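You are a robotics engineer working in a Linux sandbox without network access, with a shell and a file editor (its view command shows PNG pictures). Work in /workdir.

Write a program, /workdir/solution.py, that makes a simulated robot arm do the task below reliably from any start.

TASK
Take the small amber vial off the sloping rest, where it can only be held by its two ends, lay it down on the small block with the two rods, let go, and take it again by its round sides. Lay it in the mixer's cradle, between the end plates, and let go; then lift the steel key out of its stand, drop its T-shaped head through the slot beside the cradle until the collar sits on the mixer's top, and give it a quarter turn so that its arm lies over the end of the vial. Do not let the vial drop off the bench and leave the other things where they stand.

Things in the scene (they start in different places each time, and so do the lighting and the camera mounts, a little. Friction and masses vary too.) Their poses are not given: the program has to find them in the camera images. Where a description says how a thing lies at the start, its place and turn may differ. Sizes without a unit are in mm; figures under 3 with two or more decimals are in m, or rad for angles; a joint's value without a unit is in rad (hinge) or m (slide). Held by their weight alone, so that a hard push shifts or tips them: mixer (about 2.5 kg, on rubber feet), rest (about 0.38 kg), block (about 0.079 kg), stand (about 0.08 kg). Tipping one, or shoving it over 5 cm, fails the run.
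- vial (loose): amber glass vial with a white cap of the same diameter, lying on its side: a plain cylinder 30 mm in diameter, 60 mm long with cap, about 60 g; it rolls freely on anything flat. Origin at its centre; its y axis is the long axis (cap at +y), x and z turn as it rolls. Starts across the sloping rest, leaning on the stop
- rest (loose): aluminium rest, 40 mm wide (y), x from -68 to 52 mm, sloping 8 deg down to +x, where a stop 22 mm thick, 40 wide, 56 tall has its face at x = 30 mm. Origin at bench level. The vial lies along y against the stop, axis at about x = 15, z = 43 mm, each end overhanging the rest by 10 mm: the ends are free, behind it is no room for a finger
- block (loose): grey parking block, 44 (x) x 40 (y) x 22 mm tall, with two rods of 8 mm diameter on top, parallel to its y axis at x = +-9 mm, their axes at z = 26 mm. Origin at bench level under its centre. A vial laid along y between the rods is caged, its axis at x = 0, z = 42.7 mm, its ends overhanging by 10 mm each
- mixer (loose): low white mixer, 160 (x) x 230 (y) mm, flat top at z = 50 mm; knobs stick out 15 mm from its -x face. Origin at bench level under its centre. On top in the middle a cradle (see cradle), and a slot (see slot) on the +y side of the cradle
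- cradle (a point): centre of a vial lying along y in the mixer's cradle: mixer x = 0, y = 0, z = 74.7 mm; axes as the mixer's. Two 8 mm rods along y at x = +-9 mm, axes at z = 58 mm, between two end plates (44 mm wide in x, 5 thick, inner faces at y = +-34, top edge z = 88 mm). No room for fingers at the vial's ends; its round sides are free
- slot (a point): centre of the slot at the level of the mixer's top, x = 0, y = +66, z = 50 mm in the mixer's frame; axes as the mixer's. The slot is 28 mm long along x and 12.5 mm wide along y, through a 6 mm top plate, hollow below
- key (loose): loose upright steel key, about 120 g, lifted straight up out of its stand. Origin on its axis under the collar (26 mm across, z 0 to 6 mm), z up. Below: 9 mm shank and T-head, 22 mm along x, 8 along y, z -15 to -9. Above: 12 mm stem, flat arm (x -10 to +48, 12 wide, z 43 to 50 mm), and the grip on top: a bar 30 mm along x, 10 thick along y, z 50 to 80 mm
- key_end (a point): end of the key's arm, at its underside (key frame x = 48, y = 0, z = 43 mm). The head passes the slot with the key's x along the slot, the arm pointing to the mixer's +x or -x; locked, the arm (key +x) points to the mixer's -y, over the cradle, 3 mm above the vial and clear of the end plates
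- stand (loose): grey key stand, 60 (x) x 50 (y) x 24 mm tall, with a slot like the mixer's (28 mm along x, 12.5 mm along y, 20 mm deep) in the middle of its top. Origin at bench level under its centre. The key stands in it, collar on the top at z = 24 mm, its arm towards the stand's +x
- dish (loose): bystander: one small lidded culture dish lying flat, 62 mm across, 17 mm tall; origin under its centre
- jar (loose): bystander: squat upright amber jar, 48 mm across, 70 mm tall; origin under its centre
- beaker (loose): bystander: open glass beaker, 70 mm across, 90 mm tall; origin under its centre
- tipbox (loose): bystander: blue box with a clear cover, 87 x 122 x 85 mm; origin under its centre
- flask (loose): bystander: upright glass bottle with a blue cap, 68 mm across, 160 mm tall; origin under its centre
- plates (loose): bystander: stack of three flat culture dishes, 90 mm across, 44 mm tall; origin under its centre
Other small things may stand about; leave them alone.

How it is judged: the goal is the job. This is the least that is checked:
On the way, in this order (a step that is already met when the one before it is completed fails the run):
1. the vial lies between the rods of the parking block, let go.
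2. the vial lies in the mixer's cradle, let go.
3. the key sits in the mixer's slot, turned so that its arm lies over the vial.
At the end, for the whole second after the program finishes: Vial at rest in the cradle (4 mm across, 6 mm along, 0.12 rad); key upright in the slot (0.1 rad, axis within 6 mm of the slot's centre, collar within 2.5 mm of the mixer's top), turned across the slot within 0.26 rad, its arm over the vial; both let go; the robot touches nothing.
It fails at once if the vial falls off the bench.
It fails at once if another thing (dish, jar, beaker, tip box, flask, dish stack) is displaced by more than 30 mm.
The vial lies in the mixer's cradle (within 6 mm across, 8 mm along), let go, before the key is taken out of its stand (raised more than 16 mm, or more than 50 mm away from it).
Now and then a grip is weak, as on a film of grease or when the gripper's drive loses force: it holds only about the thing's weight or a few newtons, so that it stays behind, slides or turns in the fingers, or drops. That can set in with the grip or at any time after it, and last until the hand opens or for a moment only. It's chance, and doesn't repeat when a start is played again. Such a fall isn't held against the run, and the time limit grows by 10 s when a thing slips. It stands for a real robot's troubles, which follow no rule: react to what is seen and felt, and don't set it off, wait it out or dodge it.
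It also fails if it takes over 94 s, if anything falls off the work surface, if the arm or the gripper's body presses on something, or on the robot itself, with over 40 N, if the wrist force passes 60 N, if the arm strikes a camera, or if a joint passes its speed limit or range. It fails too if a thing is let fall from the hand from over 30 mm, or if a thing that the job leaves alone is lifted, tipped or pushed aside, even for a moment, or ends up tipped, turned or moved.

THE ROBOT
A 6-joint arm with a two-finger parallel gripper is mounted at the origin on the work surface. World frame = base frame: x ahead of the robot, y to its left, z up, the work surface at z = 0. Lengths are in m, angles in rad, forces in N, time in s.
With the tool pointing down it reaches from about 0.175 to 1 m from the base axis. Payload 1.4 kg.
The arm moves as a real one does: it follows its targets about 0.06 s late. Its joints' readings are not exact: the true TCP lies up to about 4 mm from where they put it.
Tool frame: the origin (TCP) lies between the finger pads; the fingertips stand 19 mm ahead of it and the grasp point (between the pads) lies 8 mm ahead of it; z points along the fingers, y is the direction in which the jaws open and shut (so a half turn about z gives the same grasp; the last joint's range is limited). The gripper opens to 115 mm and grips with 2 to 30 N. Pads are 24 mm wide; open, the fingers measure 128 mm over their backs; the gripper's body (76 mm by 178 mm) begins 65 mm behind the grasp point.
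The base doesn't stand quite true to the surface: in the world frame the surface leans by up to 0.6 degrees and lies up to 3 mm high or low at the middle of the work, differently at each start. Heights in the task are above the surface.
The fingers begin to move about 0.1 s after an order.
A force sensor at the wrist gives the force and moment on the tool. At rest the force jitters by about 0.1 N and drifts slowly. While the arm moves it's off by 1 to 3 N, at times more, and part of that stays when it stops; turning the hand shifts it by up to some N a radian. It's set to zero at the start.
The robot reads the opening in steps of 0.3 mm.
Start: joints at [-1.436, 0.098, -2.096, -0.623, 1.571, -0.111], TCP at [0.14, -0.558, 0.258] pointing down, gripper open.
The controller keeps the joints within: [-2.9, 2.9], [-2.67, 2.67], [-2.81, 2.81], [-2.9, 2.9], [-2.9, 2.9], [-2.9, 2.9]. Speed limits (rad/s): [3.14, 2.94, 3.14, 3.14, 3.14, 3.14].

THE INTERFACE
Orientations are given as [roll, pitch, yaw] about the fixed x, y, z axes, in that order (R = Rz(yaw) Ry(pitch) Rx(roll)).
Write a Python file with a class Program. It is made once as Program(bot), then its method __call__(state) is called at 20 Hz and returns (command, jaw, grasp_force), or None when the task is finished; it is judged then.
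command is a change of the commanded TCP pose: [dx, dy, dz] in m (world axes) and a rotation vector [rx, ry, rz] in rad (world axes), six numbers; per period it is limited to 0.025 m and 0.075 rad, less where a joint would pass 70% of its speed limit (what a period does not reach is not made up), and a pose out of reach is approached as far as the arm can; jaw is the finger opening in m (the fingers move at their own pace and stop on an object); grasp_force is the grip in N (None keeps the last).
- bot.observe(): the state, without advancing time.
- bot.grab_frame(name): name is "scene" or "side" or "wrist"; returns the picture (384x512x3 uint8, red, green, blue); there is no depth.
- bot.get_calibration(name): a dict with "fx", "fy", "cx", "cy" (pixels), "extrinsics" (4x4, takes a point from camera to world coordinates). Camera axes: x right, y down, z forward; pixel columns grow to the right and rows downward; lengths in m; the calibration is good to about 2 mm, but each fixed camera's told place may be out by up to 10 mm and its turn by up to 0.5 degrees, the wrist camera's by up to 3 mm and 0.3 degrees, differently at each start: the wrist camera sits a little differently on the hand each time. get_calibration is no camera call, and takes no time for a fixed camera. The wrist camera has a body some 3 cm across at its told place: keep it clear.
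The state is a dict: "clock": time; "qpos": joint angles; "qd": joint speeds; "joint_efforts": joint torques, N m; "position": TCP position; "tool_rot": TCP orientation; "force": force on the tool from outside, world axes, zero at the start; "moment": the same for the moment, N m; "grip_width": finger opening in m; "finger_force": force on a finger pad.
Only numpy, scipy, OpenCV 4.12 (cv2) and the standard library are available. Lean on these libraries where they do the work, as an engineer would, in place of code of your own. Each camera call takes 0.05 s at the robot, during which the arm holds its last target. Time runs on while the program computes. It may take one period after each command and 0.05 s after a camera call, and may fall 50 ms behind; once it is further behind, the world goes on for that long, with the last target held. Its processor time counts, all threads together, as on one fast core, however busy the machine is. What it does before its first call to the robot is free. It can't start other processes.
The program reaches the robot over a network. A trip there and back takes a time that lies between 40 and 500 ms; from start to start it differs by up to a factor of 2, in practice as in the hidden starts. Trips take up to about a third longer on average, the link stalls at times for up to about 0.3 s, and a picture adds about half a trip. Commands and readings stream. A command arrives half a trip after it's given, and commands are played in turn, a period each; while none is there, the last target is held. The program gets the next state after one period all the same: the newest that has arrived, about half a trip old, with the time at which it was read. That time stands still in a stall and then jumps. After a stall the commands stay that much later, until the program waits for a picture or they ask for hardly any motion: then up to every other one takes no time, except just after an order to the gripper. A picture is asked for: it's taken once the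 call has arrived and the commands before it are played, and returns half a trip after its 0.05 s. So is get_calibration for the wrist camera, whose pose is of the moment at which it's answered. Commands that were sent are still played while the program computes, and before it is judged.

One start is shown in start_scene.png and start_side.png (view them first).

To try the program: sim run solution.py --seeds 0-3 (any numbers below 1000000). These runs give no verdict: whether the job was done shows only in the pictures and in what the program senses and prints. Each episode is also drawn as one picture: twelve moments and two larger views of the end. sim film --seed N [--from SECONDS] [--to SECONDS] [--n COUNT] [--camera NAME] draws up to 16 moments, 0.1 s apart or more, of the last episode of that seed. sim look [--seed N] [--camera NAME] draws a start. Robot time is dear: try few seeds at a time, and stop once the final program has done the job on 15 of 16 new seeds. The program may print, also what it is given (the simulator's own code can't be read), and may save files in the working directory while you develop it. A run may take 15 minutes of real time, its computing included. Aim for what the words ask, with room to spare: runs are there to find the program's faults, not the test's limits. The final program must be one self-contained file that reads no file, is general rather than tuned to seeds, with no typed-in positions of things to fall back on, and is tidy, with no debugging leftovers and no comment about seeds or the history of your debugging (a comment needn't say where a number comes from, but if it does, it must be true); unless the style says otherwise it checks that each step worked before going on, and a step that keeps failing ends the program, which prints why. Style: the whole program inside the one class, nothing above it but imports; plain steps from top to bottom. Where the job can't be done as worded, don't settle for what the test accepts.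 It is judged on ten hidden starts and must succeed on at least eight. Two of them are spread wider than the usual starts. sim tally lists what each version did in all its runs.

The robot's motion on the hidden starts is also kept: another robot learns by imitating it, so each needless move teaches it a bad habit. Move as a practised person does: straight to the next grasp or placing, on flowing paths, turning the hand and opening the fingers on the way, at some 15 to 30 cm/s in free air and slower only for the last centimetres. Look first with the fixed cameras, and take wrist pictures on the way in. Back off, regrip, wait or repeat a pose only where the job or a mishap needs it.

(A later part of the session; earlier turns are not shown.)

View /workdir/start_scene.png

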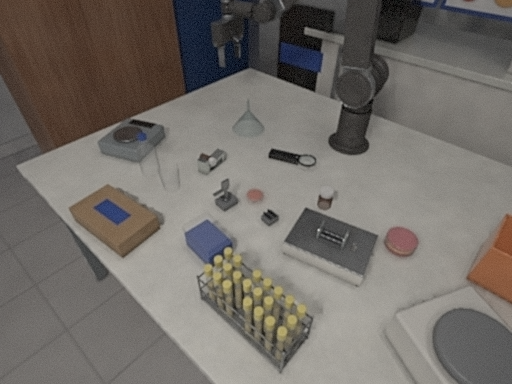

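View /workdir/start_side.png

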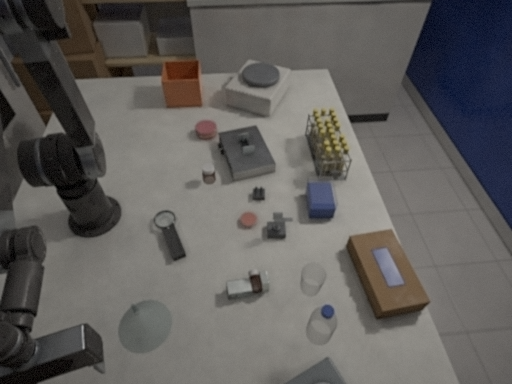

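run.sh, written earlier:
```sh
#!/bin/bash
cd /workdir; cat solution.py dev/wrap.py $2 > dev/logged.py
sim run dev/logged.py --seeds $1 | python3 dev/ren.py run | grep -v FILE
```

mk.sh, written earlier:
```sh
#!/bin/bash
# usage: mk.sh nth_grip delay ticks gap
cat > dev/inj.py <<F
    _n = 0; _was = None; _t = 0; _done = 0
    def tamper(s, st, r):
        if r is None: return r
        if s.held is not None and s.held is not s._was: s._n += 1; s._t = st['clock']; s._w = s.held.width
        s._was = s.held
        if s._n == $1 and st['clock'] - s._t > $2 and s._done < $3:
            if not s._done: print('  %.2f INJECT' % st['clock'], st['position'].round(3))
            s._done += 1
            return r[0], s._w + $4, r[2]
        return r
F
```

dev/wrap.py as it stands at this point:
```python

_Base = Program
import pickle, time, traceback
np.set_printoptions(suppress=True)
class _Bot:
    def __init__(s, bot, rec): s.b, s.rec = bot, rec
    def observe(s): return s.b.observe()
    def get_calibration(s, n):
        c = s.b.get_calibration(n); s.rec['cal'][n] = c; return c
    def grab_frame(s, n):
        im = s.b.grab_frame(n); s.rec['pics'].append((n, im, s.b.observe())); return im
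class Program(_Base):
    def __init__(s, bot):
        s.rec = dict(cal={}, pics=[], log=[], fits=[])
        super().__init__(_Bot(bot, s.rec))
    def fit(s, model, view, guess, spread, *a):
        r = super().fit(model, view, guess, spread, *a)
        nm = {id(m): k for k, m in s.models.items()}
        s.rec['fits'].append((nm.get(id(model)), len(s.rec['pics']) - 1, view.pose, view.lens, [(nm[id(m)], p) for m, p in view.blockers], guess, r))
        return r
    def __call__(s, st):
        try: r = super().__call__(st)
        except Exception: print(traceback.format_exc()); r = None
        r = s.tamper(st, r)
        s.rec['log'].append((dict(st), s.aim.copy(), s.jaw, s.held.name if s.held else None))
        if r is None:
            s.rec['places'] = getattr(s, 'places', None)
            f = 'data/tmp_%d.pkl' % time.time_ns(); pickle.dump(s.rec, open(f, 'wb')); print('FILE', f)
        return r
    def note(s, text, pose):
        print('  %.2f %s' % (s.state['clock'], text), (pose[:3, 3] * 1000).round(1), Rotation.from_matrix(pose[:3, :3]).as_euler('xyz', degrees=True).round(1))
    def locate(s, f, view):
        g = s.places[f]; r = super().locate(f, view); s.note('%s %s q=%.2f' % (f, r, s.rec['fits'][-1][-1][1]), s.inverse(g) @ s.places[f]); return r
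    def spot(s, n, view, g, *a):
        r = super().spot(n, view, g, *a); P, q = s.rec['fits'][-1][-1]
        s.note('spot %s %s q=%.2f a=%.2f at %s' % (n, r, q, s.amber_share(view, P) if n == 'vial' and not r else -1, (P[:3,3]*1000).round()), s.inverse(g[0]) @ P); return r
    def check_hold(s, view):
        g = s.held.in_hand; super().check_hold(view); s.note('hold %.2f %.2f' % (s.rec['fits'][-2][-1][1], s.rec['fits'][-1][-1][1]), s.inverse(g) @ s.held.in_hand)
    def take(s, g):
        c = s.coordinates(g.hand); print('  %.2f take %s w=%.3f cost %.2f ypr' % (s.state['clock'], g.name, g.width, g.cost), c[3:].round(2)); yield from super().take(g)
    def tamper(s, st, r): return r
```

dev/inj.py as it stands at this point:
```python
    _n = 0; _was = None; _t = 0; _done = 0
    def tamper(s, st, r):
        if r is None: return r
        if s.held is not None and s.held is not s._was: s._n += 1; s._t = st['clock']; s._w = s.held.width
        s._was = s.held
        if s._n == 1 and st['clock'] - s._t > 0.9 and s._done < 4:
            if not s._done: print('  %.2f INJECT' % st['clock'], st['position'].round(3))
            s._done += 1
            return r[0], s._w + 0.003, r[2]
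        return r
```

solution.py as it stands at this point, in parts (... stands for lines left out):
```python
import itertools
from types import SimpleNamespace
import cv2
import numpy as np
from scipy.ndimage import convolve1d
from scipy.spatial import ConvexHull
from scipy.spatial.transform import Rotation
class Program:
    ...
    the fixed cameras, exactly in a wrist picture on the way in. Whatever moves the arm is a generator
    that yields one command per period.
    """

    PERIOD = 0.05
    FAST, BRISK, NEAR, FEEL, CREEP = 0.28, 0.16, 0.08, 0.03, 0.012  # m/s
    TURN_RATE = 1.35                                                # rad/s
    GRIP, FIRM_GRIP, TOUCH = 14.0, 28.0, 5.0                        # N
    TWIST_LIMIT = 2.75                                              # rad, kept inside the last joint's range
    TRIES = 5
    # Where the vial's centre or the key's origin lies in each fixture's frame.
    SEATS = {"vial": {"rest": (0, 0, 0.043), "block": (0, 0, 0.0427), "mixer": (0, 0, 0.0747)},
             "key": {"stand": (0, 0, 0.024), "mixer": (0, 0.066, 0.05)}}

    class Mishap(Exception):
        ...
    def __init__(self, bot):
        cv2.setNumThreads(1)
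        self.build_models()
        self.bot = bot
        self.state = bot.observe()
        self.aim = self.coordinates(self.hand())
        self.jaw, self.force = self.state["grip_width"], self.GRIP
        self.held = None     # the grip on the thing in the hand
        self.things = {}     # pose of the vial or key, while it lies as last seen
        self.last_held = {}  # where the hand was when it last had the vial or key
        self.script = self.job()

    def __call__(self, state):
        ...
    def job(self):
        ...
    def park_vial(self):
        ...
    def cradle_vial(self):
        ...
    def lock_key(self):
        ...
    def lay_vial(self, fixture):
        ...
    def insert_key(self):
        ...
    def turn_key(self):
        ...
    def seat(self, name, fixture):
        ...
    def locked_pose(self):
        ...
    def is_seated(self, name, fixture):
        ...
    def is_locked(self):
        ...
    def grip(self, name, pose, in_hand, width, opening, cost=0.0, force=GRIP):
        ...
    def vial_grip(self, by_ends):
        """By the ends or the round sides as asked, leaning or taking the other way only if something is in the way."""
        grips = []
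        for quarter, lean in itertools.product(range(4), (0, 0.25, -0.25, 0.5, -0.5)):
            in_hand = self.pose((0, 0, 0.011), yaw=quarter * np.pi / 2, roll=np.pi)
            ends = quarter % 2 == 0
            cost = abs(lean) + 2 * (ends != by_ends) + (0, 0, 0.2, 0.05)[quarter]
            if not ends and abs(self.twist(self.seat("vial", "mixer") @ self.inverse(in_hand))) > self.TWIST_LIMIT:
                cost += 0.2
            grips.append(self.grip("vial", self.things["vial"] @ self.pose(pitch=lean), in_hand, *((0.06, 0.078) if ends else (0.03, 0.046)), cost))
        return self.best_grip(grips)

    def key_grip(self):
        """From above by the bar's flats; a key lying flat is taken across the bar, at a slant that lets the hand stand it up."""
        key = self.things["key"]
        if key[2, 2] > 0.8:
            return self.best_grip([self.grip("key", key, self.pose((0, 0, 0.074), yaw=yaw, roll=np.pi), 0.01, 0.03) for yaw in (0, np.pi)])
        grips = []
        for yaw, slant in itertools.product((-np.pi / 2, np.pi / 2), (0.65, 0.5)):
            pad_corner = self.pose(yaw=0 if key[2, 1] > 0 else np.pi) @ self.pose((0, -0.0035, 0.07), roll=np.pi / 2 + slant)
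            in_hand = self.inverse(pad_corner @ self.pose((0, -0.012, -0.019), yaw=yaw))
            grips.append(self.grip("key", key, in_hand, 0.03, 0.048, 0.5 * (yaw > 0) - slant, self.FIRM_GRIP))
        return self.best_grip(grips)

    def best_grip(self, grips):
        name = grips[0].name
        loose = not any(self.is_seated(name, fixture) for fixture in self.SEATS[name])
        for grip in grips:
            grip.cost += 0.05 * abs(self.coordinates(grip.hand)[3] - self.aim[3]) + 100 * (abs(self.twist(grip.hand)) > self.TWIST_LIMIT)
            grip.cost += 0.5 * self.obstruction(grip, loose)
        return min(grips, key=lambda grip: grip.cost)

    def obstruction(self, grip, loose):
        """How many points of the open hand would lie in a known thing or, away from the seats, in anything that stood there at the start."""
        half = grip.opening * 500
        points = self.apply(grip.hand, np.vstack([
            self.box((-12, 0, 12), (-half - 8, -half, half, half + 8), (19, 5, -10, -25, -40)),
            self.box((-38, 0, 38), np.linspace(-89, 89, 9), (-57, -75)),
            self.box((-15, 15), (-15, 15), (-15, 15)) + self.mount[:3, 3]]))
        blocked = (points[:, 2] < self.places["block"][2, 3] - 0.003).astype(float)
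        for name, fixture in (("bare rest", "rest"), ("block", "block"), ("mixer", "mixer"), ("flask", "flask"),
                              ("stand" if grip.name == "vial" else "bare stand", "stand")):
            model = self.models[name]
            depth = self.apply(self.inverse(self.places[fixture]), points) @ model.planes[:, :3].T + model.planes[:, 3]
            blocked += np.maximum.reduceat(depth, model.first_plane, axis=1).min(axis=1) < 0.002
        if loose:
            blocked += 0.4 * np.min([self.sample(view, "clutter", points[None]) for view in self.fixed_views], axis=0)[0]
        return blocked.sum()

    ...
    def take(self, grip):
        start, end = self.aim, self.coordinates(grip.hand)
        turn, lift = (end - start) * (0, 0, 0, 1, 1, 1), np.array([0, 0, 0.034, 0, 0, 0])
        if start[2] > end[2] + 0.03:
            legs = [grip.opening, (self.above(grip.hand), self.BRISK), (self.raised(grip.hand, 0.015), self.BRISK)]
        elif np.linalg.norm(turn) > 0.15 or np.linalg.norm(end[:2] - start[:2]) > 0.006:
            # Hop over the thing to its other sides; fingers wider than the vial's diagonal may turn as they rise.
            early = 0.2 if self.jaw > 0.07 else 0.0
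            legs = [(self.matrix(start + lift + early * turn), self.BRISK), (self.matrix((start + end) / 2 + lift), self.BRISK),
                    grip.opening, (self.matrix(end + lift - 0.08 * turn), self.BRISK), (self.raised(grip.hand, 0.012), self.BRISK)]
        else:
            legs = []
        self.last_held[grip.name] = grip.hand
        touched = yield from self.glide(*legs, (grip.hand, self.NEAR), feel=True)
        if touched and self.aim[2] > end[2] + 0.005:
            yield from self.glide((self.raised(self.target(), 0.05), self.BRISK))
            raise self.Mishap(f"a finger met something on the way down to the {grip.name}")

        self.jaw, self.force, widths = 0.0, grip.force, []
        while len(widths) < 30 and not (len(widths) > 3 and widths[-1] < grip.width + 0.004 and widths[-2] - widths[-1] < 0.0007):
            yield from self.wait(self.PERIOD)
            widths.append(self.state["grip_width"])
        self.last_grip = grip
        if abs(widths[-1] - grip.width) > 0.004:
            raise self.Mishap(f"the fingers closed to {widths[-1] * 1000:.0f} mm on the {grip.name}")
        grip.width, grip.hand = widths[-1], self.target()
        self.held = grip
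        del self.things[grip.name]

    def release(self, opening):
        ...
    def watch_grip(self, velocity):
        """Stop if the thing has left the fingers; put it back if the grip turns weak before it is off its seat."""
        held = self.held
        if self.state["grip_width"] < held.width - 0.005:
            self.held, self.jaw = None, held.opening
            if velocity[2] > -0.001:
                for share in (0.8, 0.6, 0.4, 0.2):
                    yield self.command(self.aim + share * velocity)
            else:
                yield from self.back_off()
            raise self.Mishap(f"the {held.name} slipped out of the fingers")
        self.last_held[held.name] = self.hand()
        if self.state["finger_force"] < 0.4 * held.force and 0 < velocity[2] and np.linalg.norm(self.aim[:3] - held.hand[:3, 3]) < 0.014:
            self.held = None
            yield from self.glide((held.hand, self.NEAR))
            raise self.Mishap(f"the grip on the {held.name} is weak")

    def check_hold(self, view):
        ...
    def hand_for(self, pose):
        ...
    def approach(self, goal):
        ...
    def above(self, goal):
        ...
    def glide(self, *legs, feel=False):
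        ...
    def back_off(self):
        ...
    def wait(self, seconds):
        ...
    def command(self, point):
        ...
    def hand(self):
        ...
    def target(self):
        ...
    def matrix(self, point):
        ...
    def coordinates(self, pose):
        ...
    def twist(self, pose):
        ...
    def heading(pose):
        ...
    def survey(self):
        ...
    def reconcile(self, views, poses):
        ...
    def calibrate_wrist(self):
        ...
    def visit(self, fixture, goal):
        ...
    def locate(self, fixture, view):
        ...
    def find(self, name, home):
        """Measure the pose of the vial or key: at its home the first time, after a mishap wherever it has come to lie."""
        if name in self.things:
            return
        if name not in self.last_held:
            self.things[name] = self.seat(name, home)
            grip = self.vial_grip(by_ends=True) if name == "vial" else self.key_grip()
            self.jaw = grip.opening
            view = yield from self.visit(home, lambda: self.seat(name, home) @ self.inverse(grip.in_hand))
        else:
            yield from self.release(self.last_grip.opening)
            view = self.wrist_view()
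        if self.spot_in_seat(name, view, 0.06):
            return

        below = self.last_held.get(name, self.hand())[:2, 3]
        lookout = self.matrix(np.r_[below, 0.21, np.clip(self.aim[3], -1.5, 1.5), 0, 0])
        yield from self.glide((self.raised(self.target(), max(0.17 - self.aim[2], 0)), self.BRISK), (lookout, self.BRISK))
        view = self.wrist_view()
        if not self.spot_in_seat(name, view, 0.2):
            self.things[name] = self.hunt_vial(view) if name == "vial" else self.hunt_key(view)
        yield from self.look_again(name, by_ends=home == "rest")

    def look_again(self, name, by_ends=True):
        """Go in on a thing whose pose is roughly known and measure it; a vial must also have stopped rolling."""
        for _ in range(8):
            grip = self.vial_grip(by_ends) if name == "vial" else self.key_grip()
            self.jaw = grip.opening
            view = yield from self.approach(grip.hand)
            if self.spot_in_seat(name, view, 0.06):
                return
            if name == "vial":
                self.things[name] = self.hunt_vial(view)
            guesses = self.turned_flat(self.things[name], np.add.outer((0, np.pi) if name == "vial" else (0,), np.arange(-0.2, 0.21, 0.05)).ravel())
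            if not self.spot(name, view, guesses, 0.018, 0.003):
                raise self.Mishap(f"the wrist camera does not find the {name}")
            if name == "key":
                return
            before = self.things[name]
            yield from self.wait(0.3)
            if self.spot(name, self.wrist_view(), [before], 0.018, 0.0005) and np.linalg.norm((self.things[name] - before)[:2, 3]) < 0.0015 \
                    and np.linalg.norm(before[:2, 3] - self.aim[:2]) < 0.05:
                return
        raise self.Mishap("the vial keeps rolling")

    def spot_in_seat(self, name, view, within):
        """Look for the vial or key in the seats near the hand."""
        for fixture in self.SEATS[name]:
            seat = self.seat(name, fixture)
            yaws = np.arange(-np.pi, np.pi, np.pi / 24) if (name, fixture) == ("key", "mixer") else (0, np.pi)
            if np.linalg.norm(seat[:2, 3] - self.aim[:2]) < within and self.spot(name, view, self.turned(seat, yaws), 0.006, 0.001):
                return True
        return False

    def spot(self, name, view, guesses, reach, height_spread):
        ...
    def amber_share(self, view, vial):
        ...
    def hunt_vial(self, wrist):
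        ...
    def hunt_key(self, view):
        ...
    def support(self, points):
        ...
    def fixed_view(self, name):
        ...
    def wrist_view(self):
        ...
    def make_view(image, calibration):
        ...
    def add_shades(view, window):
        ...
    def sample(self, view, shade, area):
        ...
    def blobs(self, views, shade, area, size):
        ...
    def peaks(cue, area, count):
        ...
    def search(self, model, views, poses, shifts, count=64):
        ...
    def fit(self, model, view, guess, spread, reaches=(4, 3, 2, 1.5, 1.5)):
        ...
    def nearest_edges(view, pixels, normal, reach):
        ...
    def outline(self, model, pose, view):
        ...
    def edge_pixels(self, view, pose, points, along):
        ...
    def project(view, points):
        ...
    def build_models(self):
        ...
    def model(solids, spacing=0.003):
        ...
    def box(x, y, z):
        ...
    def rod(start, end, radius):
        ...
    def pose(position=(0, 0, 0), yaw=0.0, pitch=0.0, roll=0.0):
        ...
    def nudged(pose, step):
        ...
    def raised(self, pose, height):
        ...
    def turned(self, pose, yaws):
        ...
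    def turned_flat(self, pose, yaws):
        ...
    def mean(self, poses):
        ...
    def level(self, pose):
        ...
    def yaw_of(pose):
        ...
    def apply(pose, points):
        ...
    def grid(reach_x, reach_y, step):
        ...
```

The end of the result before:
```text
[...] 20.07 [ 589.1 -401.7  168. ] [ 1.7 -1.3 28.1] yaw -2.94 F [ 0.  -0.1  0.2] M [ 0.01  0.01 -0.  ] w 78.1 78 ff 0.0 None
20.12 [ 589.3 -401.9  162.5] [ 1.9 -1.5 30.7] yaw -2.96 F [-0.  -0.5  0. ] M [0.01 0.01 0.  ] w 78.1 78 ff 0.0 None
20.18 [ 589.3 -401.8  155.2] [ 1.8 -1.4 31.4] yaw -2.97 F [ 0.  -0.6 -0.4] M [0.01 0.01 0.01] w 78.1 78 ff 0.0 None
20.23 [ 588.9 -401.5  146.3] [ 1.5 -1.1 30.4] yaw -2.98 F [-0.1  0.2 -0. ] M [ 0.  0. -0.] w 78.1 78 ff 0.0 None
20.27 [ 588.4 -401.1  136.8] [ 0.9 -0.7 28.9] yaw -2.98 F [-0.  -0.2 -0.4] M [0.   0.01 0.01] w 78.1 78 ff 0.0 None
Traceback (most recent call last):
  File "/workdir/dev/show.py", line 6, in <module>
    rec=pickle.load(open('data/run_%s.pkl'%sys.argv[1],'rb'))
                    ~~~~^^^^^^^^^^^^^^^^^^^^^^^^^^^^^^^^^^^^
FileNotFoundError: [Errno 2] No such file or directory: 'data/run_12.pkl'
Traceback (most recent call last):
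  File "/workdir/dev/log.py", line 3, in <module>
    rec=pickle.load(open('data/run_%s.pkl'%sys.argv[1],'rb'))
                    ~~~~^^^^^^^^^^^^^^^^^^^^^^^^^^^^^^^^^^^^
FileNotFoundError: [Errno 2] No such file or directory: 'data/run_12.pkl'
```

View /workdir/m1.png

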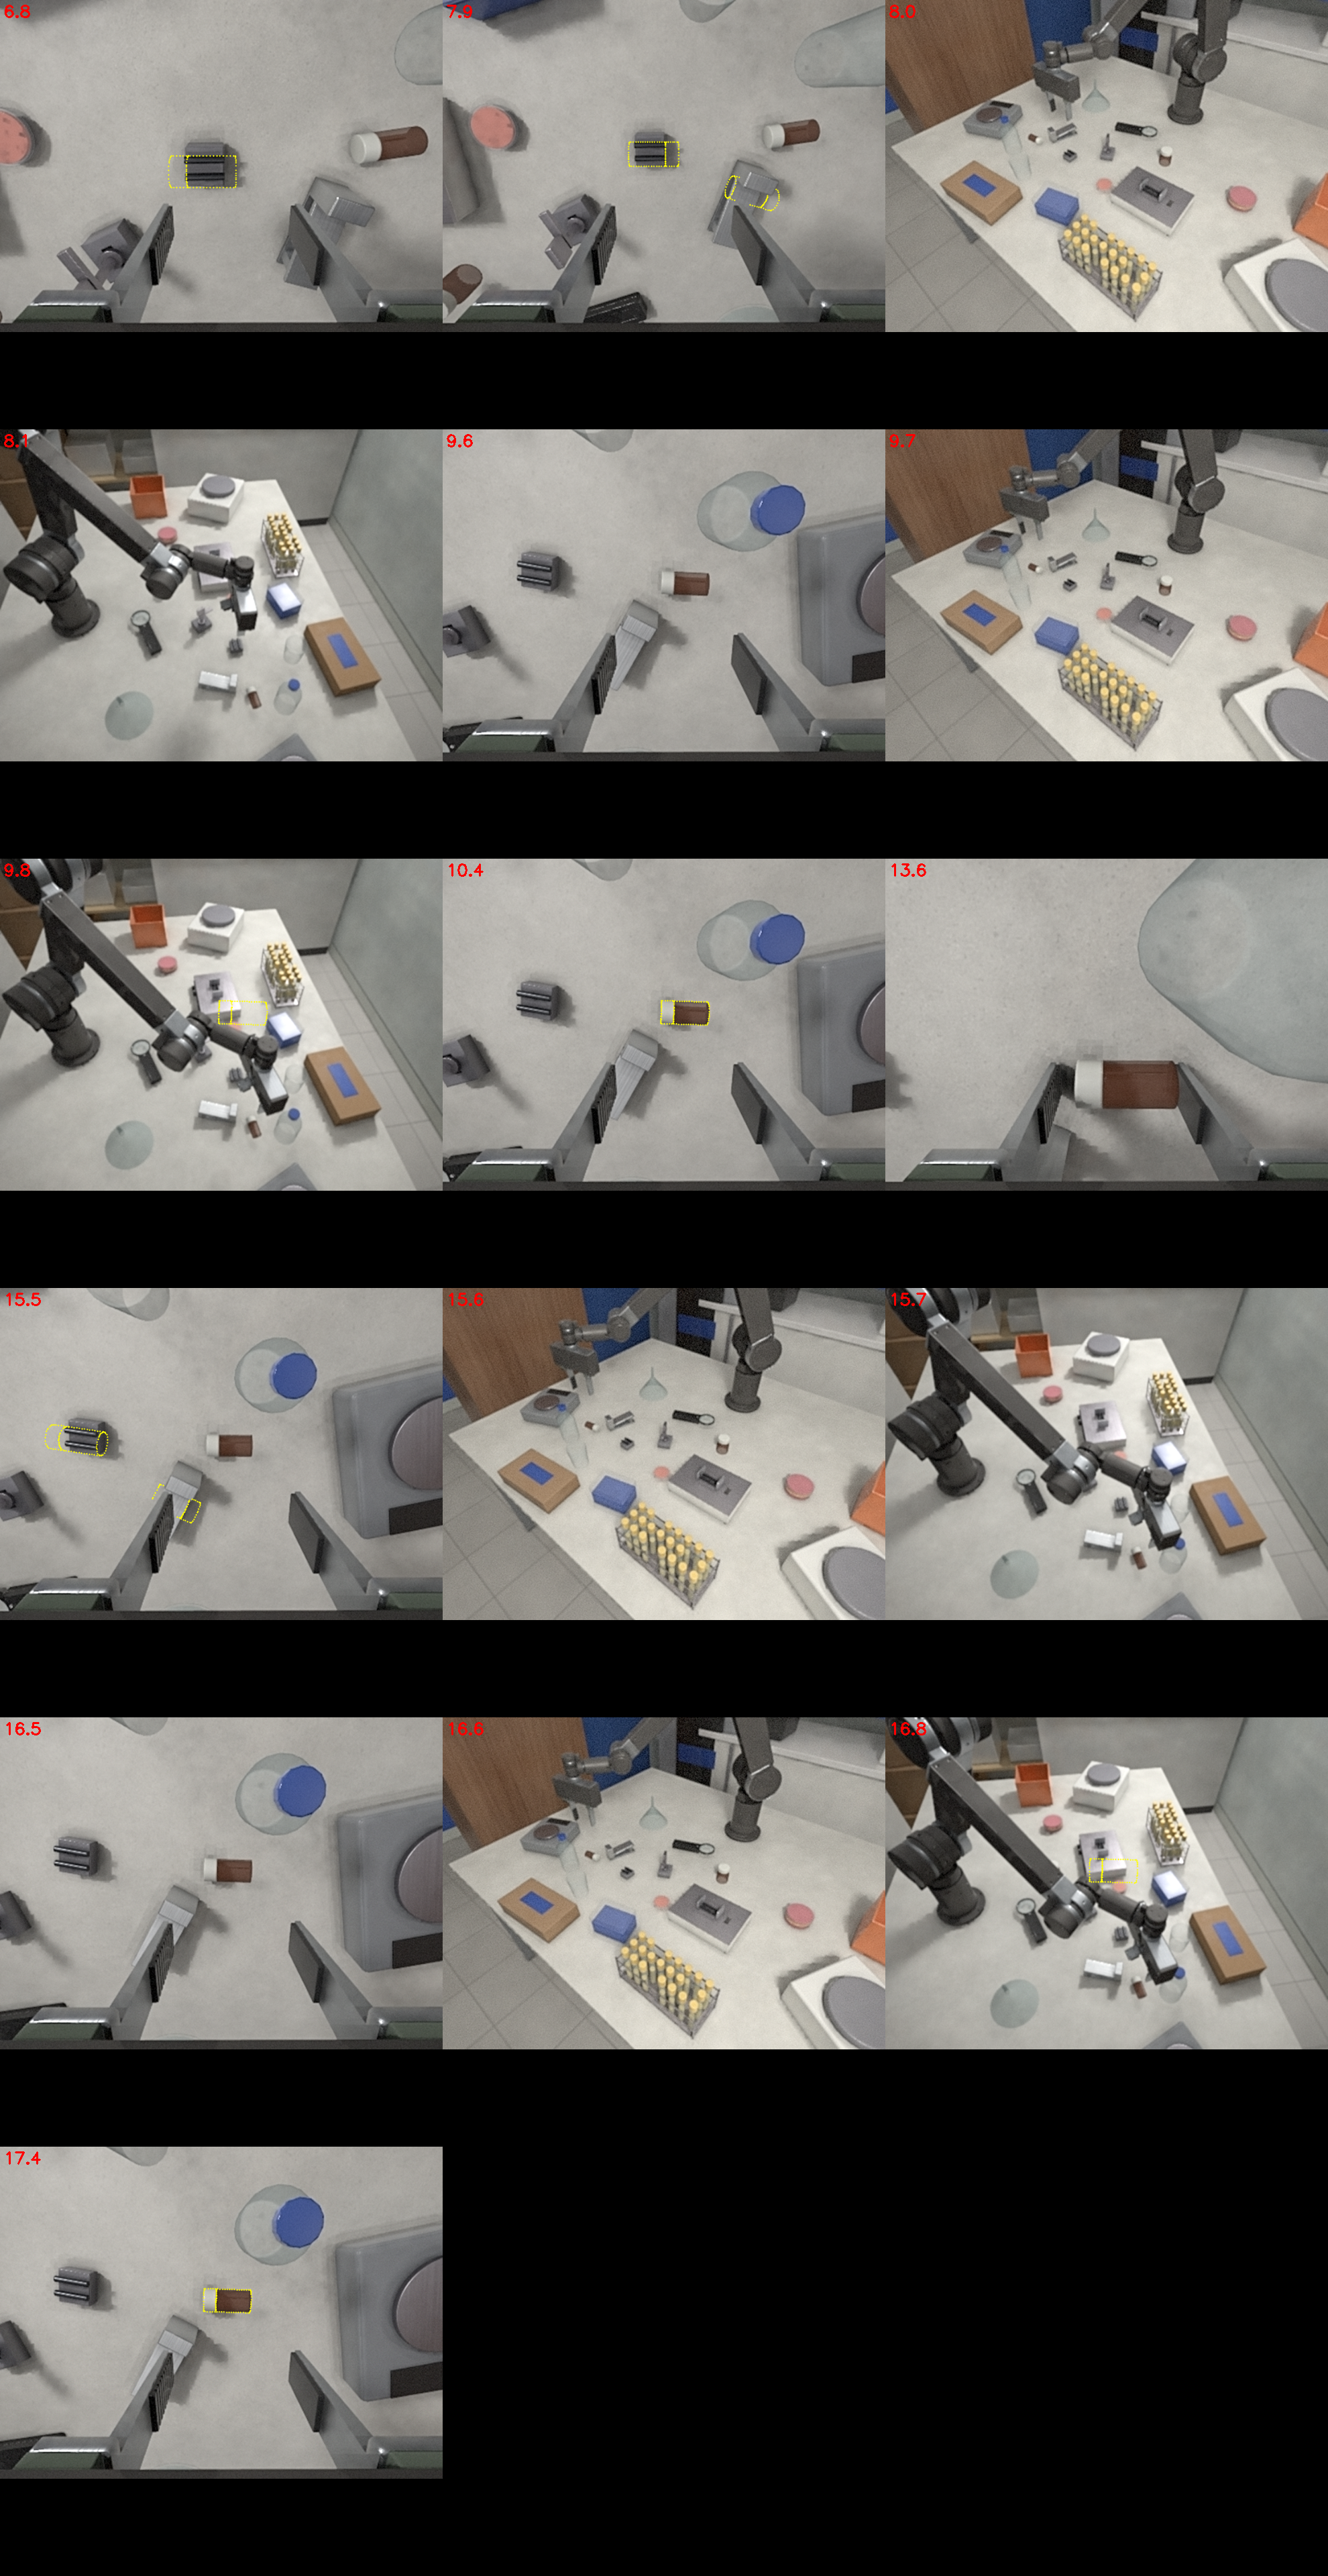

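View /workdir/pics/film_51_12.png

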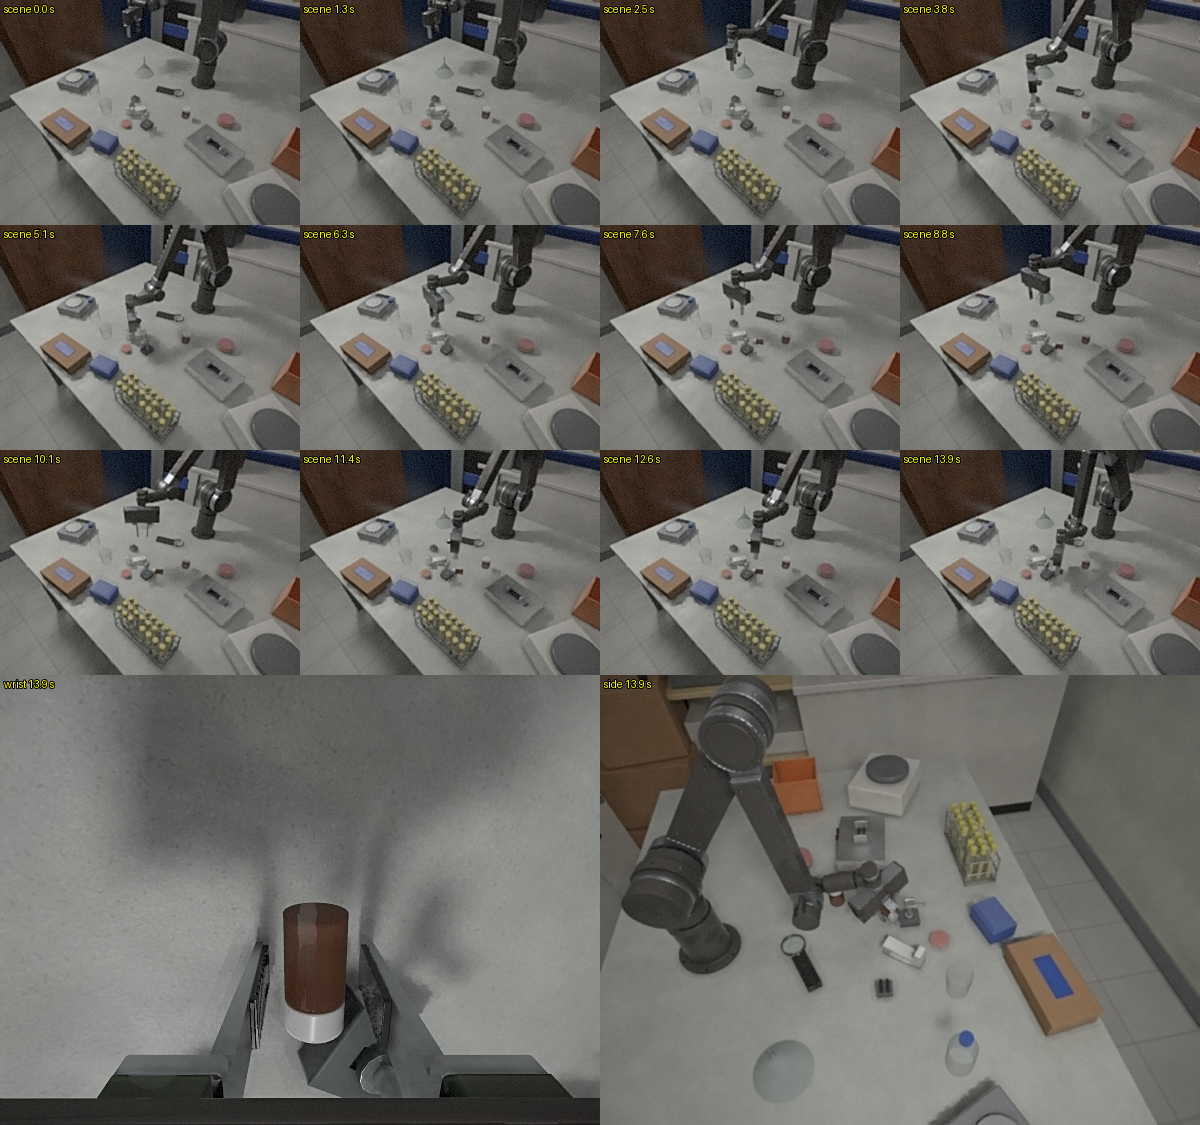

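```bash
cd /workdir; python3 - <<'E'
s=open('solution.py').read()
def rep(a,b):
    global s
    assert s.count(a)==1,a
    s=s.replace(a,b)
rep("GRIP, FIRM_GRIP, TOUCH = 14.0, 28.0, 5.0                        # N","LIGHT_GRIP, GRIP, FIRM_GRIP, TOUCH = 4.0, 14.0, 22.0, 5.0       # N")
rep("""        for quarter, lean in itertools.product(range(4), (0, 0.25, -0.25, 0.5, -0.5)):
            in_hand = self.pose((0, 0, 0.011), yaw""","""        for quarter, lean in itertools.product(range(4), (0, 0.2, -0.2, 0.45, -0.45)):
            in_hand = self.pose((0, 0, 0.013 if lean else 0.011), yaw""")
rep("""            return self.best_grip([self.grip("key", key, self.pose((0, 0, 0.074), yaw=yaw, roll=np.pi), 0.01, 0.03) for yaw in (0, np.pi)])""",
"""            return self.best_grip([self.grip("key", key, self.pose((0, 0, 0.074), yaw=yaw, roll=np.pi), 0.01, 0.03, 0.15 * yaw) for yaw in (0, np.pi)])""")
rep("(0, 0, 0.2, 0.05)[quarter]","(0, 0, 0.4, 0.1)[quarter]")
rep("grip.cost += 0.05 * abs(","grip.cost += 0.1 * abs(")
rep("(-57, -75))","(-57, -80, -110))")
rep("""        blocked = (points[:, 2] < self.places["block"][2, 3] - 0.003).astype(float)
""","""        floor = self.things[grip.name][2, 3] - (0.013 if grip.name == "vial" else 0.0135)
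        blocked = 20.0 * (points[:, 2] < floor)
""")
rep("""        touched = yield from self.glide(*legs, (grip.hand, self.NEAR), feel=True)
""","""        touched = yield from self.glide(*legs, (grip.hand, self.CREEP * 1.5 if grip.loose else self.NEAR), feel=True)
""")
rep("""        for grip in grips:
""","""        for grip in grips:
            grip.loose = loose
""")
rep("self.obstruction(grip, loose)\n","self.obstruction(grip)\n")
rep("def obstruction(self, grip, loose)","def obstruction(self, grip)")
rep("        if loose:\n","        if grip.loose:\n")
rep("""            self.held = None
            yield from self.glide((held.hand""","""            self.held, self.force = None, self.LIGHT_GRIP
            yield from self.glide((held.hand""")
rep("""            view = self.wrist_view()
        if self.spot_in_seat(name, view, 0.06):
            return

""","""            view = self.wrist_view()
            grip = self.last_grip
            if grip.loose and np.linalg.norm(grip.hand[:3, 3] - self.aim[:3]) < 0.06 and self.spot(name, view, [grip.hand @ grip.in_hand], 0.012, 0.0005):
                return
        if self.spot_in_seat(name, view, 0.06):
            return

""")
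rep("        self.last_held[grip.name] = grip.hand\n","        self.last_grip, self.last_held[grip.name] = grip, grip.hand\n")
rep("        self.last_grip = grip\n","")
a=s.index("        for _ in range(8):");b=s.index("    def spot_in_seat")
s=s[:a]+'''        for _ in range(6):
            grip = self.vial_grip(by_ends) if name == "vial" else self.key_grip()
            self.jaw, before = grip.opening, self.things[name]
            view = yield from self.approach(grip.hand)
            if self.spot_in_seat(name, view, 0.06):
                return
            yaws = np.add.outer((0, np.pi) if name == "vial" else (0,), np.arange(-0.2, 0.21, 0.05)).ravel()
            if self.spot(name, view, self.turned_flat(before, yaws), 0.021, 0.002):
                if np.linalg.norm((self.things[name] - before)[:2, 3]) < 0.008:
                    return
            else:
                self.things[name] = self.hunt_vial(view) if name == "vial" else self.hunt_key(view)
        raise self.Mishap(f"the {name} is not to be found lying still")

'''+s[b:]
open('solution.py','w').write(s)
w=open('dev/wrap.py').read()
w=w.replace("        super().__init__(_Bot","        s.f = 'data/tmp_%d.pkl' % time.time_ns(); print('FILE', s.f); s.k = 0\n        super().__init__(_Bot")
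w=w.replace("        if r is None:\n","        s.k += 1\n        if r is None or s.k % 20 == 0:\n").replace("f = 'data/tmp_%d.pkl' % time.time_ns(); pickle.dump(s.rec, open(f, 'wb')); print('FILE', f)","pickle.dump(s.rec, open(s.f, 'wb'))")
w=w.replace("len(s.rec['pics']) - 1, view.pose","[i for i, p in enumerate(s.rec['pics']) if p[1] is view.image][0], view.pose")
open('dev/wrap.py','w').write(w)
E
dev/mk.sh 3 1.0 4 0.004; dev/run.sh 15,18,20 dev/inj.py | awk '/^seed|peaks/{p=1} /printed/{p=0} /take key/{p=1} p||/ s[,:] /'
```

```text
seed 15: ran (57.2 s, 2.52 s of it while the program computed)
  peaks (forces smoothed over 0.04 s; joint_speed as a share of its limit): {'wrist_N': 35.0, 'joint_speed': 0.45}
      18.52 take key w=0.010 cost 0.00 ypr [ 0.41 -0.01 -0.  ]
      20.92 INJECT [ 0.496 -0.064  0.199]
    21.6 s, lock_key: the key slipped out of the fingers
      27.05 spot key True q=0.74 a=-1.00 at [533.  65.  10.] [-0.8  1.2  0.1] [  0.  -10.6  -1.3]
      27.05 take key w=0.030 cost 1.69 ypr [-1.82 -0.76 -0.  ]
    28.9 s, lock_key: a finger met something on the way down to the key
      33.61 spot key True q=0.74 a=-1.00 at [533.  64.  10.] [-0.9  2.  -2.6] [ -0.1 -10.7  -1.2]
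      33.61 take key w=0.030 cost 1.63 ypr [-1.82 -0.61 -0.  ]
      41.41 hold 0.75 0.74 [-0.3  1.3  0.9] [ 0.  0. -0.]
      41.41 mixer True q=0.72 [-0.5 -0.4 -0.2] [-0.1 -0.  -0.2]
      47.27 spot key True q=0.78 a=-1.00 at [574. 391.  51.] [-1.3  0.9 -0.1] [ 0.3  0.2 -0.2]
      47.27 take key w=0.010 cost 0.00 ypr [ 2.92  0.   -0.  ]
      54.88 spot key True q=0.51 a=-1.00 at [568. 388.  50.] [ 5.4 -2.2 -0.2] [ 0.2  0.  17.4]
seed 18: stopped at 26.32 s: the force at the wrist passed 60 N (26.32 s, 1.82 s of it while the program computed)
  peaks (forces smoothed over 0.04 s; joint_speed as a share of its limit): {'wrist_N': 69.07, 'joint_speed': 0.43}
      16.74 take key w=0.010 cost 0.00 ypr [-0.45 -0.01 -0.  ]
      19.25 INJECT [ 0.578 -0.086  0.198]
    19.9 s, lock_key: the key slipped out of the fingers
      25.67 spot key True q=0.71 a=-1.00 at [570.  17.  14.] [-5.8 -0.8 -1.2] [ 0.  -6.6 -0.9]
      25.67 take key w=0.030 cost 19.40 ypr [-2.05 -0.61  0.  ]
seed 20: ran (46.51 s, 3.68 s of it while the program computed)
  peaks (forces smoothed over 0.04 s; joint_speed as a share of its limit): {'wrist_N': 17.26, 'joint_speed': 0.51}
      16.93 take key w=0.010 cost 0.00 ypr [ 0.31 -0.   -0.  ]
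      19.38 INJECT [ 0.446 -0.032  0.198]
    20.1 s, lock_key: the key slipped out of the fingers
      21.59 spot key False q=0.21 a=-1.00 at [510. 240.  50.] [ 5.7  6.6 -0.1] [  0.2   0.  134. ]
      24.55 spot key True q=0.71 a=-1.00 at [499. -32.  11.] [ 1.7 -0.9  0.7] [ -0.  -10.3  -0.9]
      24.55 take key w=0.030 cost 6.89 ypr [-1.   -0.61 -0.01]
    26.3 s, lock_key: a finger met something on the way down to the key
      28.34 spot key False q=0.31 a=-1.00 at [ 426. -124.   22.] [ 2.7 -3.1  0. ] [-0.2  0.   0.1]
      30.62 spot key True q=0.70 a=-1.00 at [501. -32.  13.] [ 1.2 -1.3 -3.6] [  0.1 -10.9  -1.2]
      30.62 take key w=0.030 cost 6.64 ypr [-1.   -0.61 -0.01]
    32.4 s, lock_key: a finger met something on the way down to the key
      34.58 spot key False q=0.33 a=-1.00 at [ 428. -124.   22.] [ 3.8 -3.9 -0. ] [-0.1  0.1 -2.5]
      36.67 spot key True q=0.69 a=-1.00 at [505. -30.  13.] [ 0.9 -1.2 -2.3] [  0.2 -11.3  -1.3]
      36.67 take key w=0.030 cost 5.97 ypr [-0.95 -0.61  0.  ]
    38.5 s, lock_key: a finger met something on the way down to the key
      40.52 spot key False q=0.29 a=-1.00 at [ 428. -123.   22.] [ 4.6 -3.1 -0. ] [-0.1  0.  -1.2]
      42.70 spot key True q=0.72 a=-1.00 at [500. -31.  12.] [-3.3 -0.5 -2.7] [ 0.1 -8.7 -0.9]
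      42.70 take key w=0.030 cost 6.74 ypr [-1.   -0.61  0.  ]
    44.4 s, lock_key: a finger met something on the way down to the key
    Giving up: lock_key failed 5 times.
seed 15 drawn, picture: /workdir/pics/film_54_15.png
seed 18 drawn, picture: /workdir/pics/film_54_18.png
seed 20 drawn, picture: /workdir/pics/film_54_20.png
3 run
```

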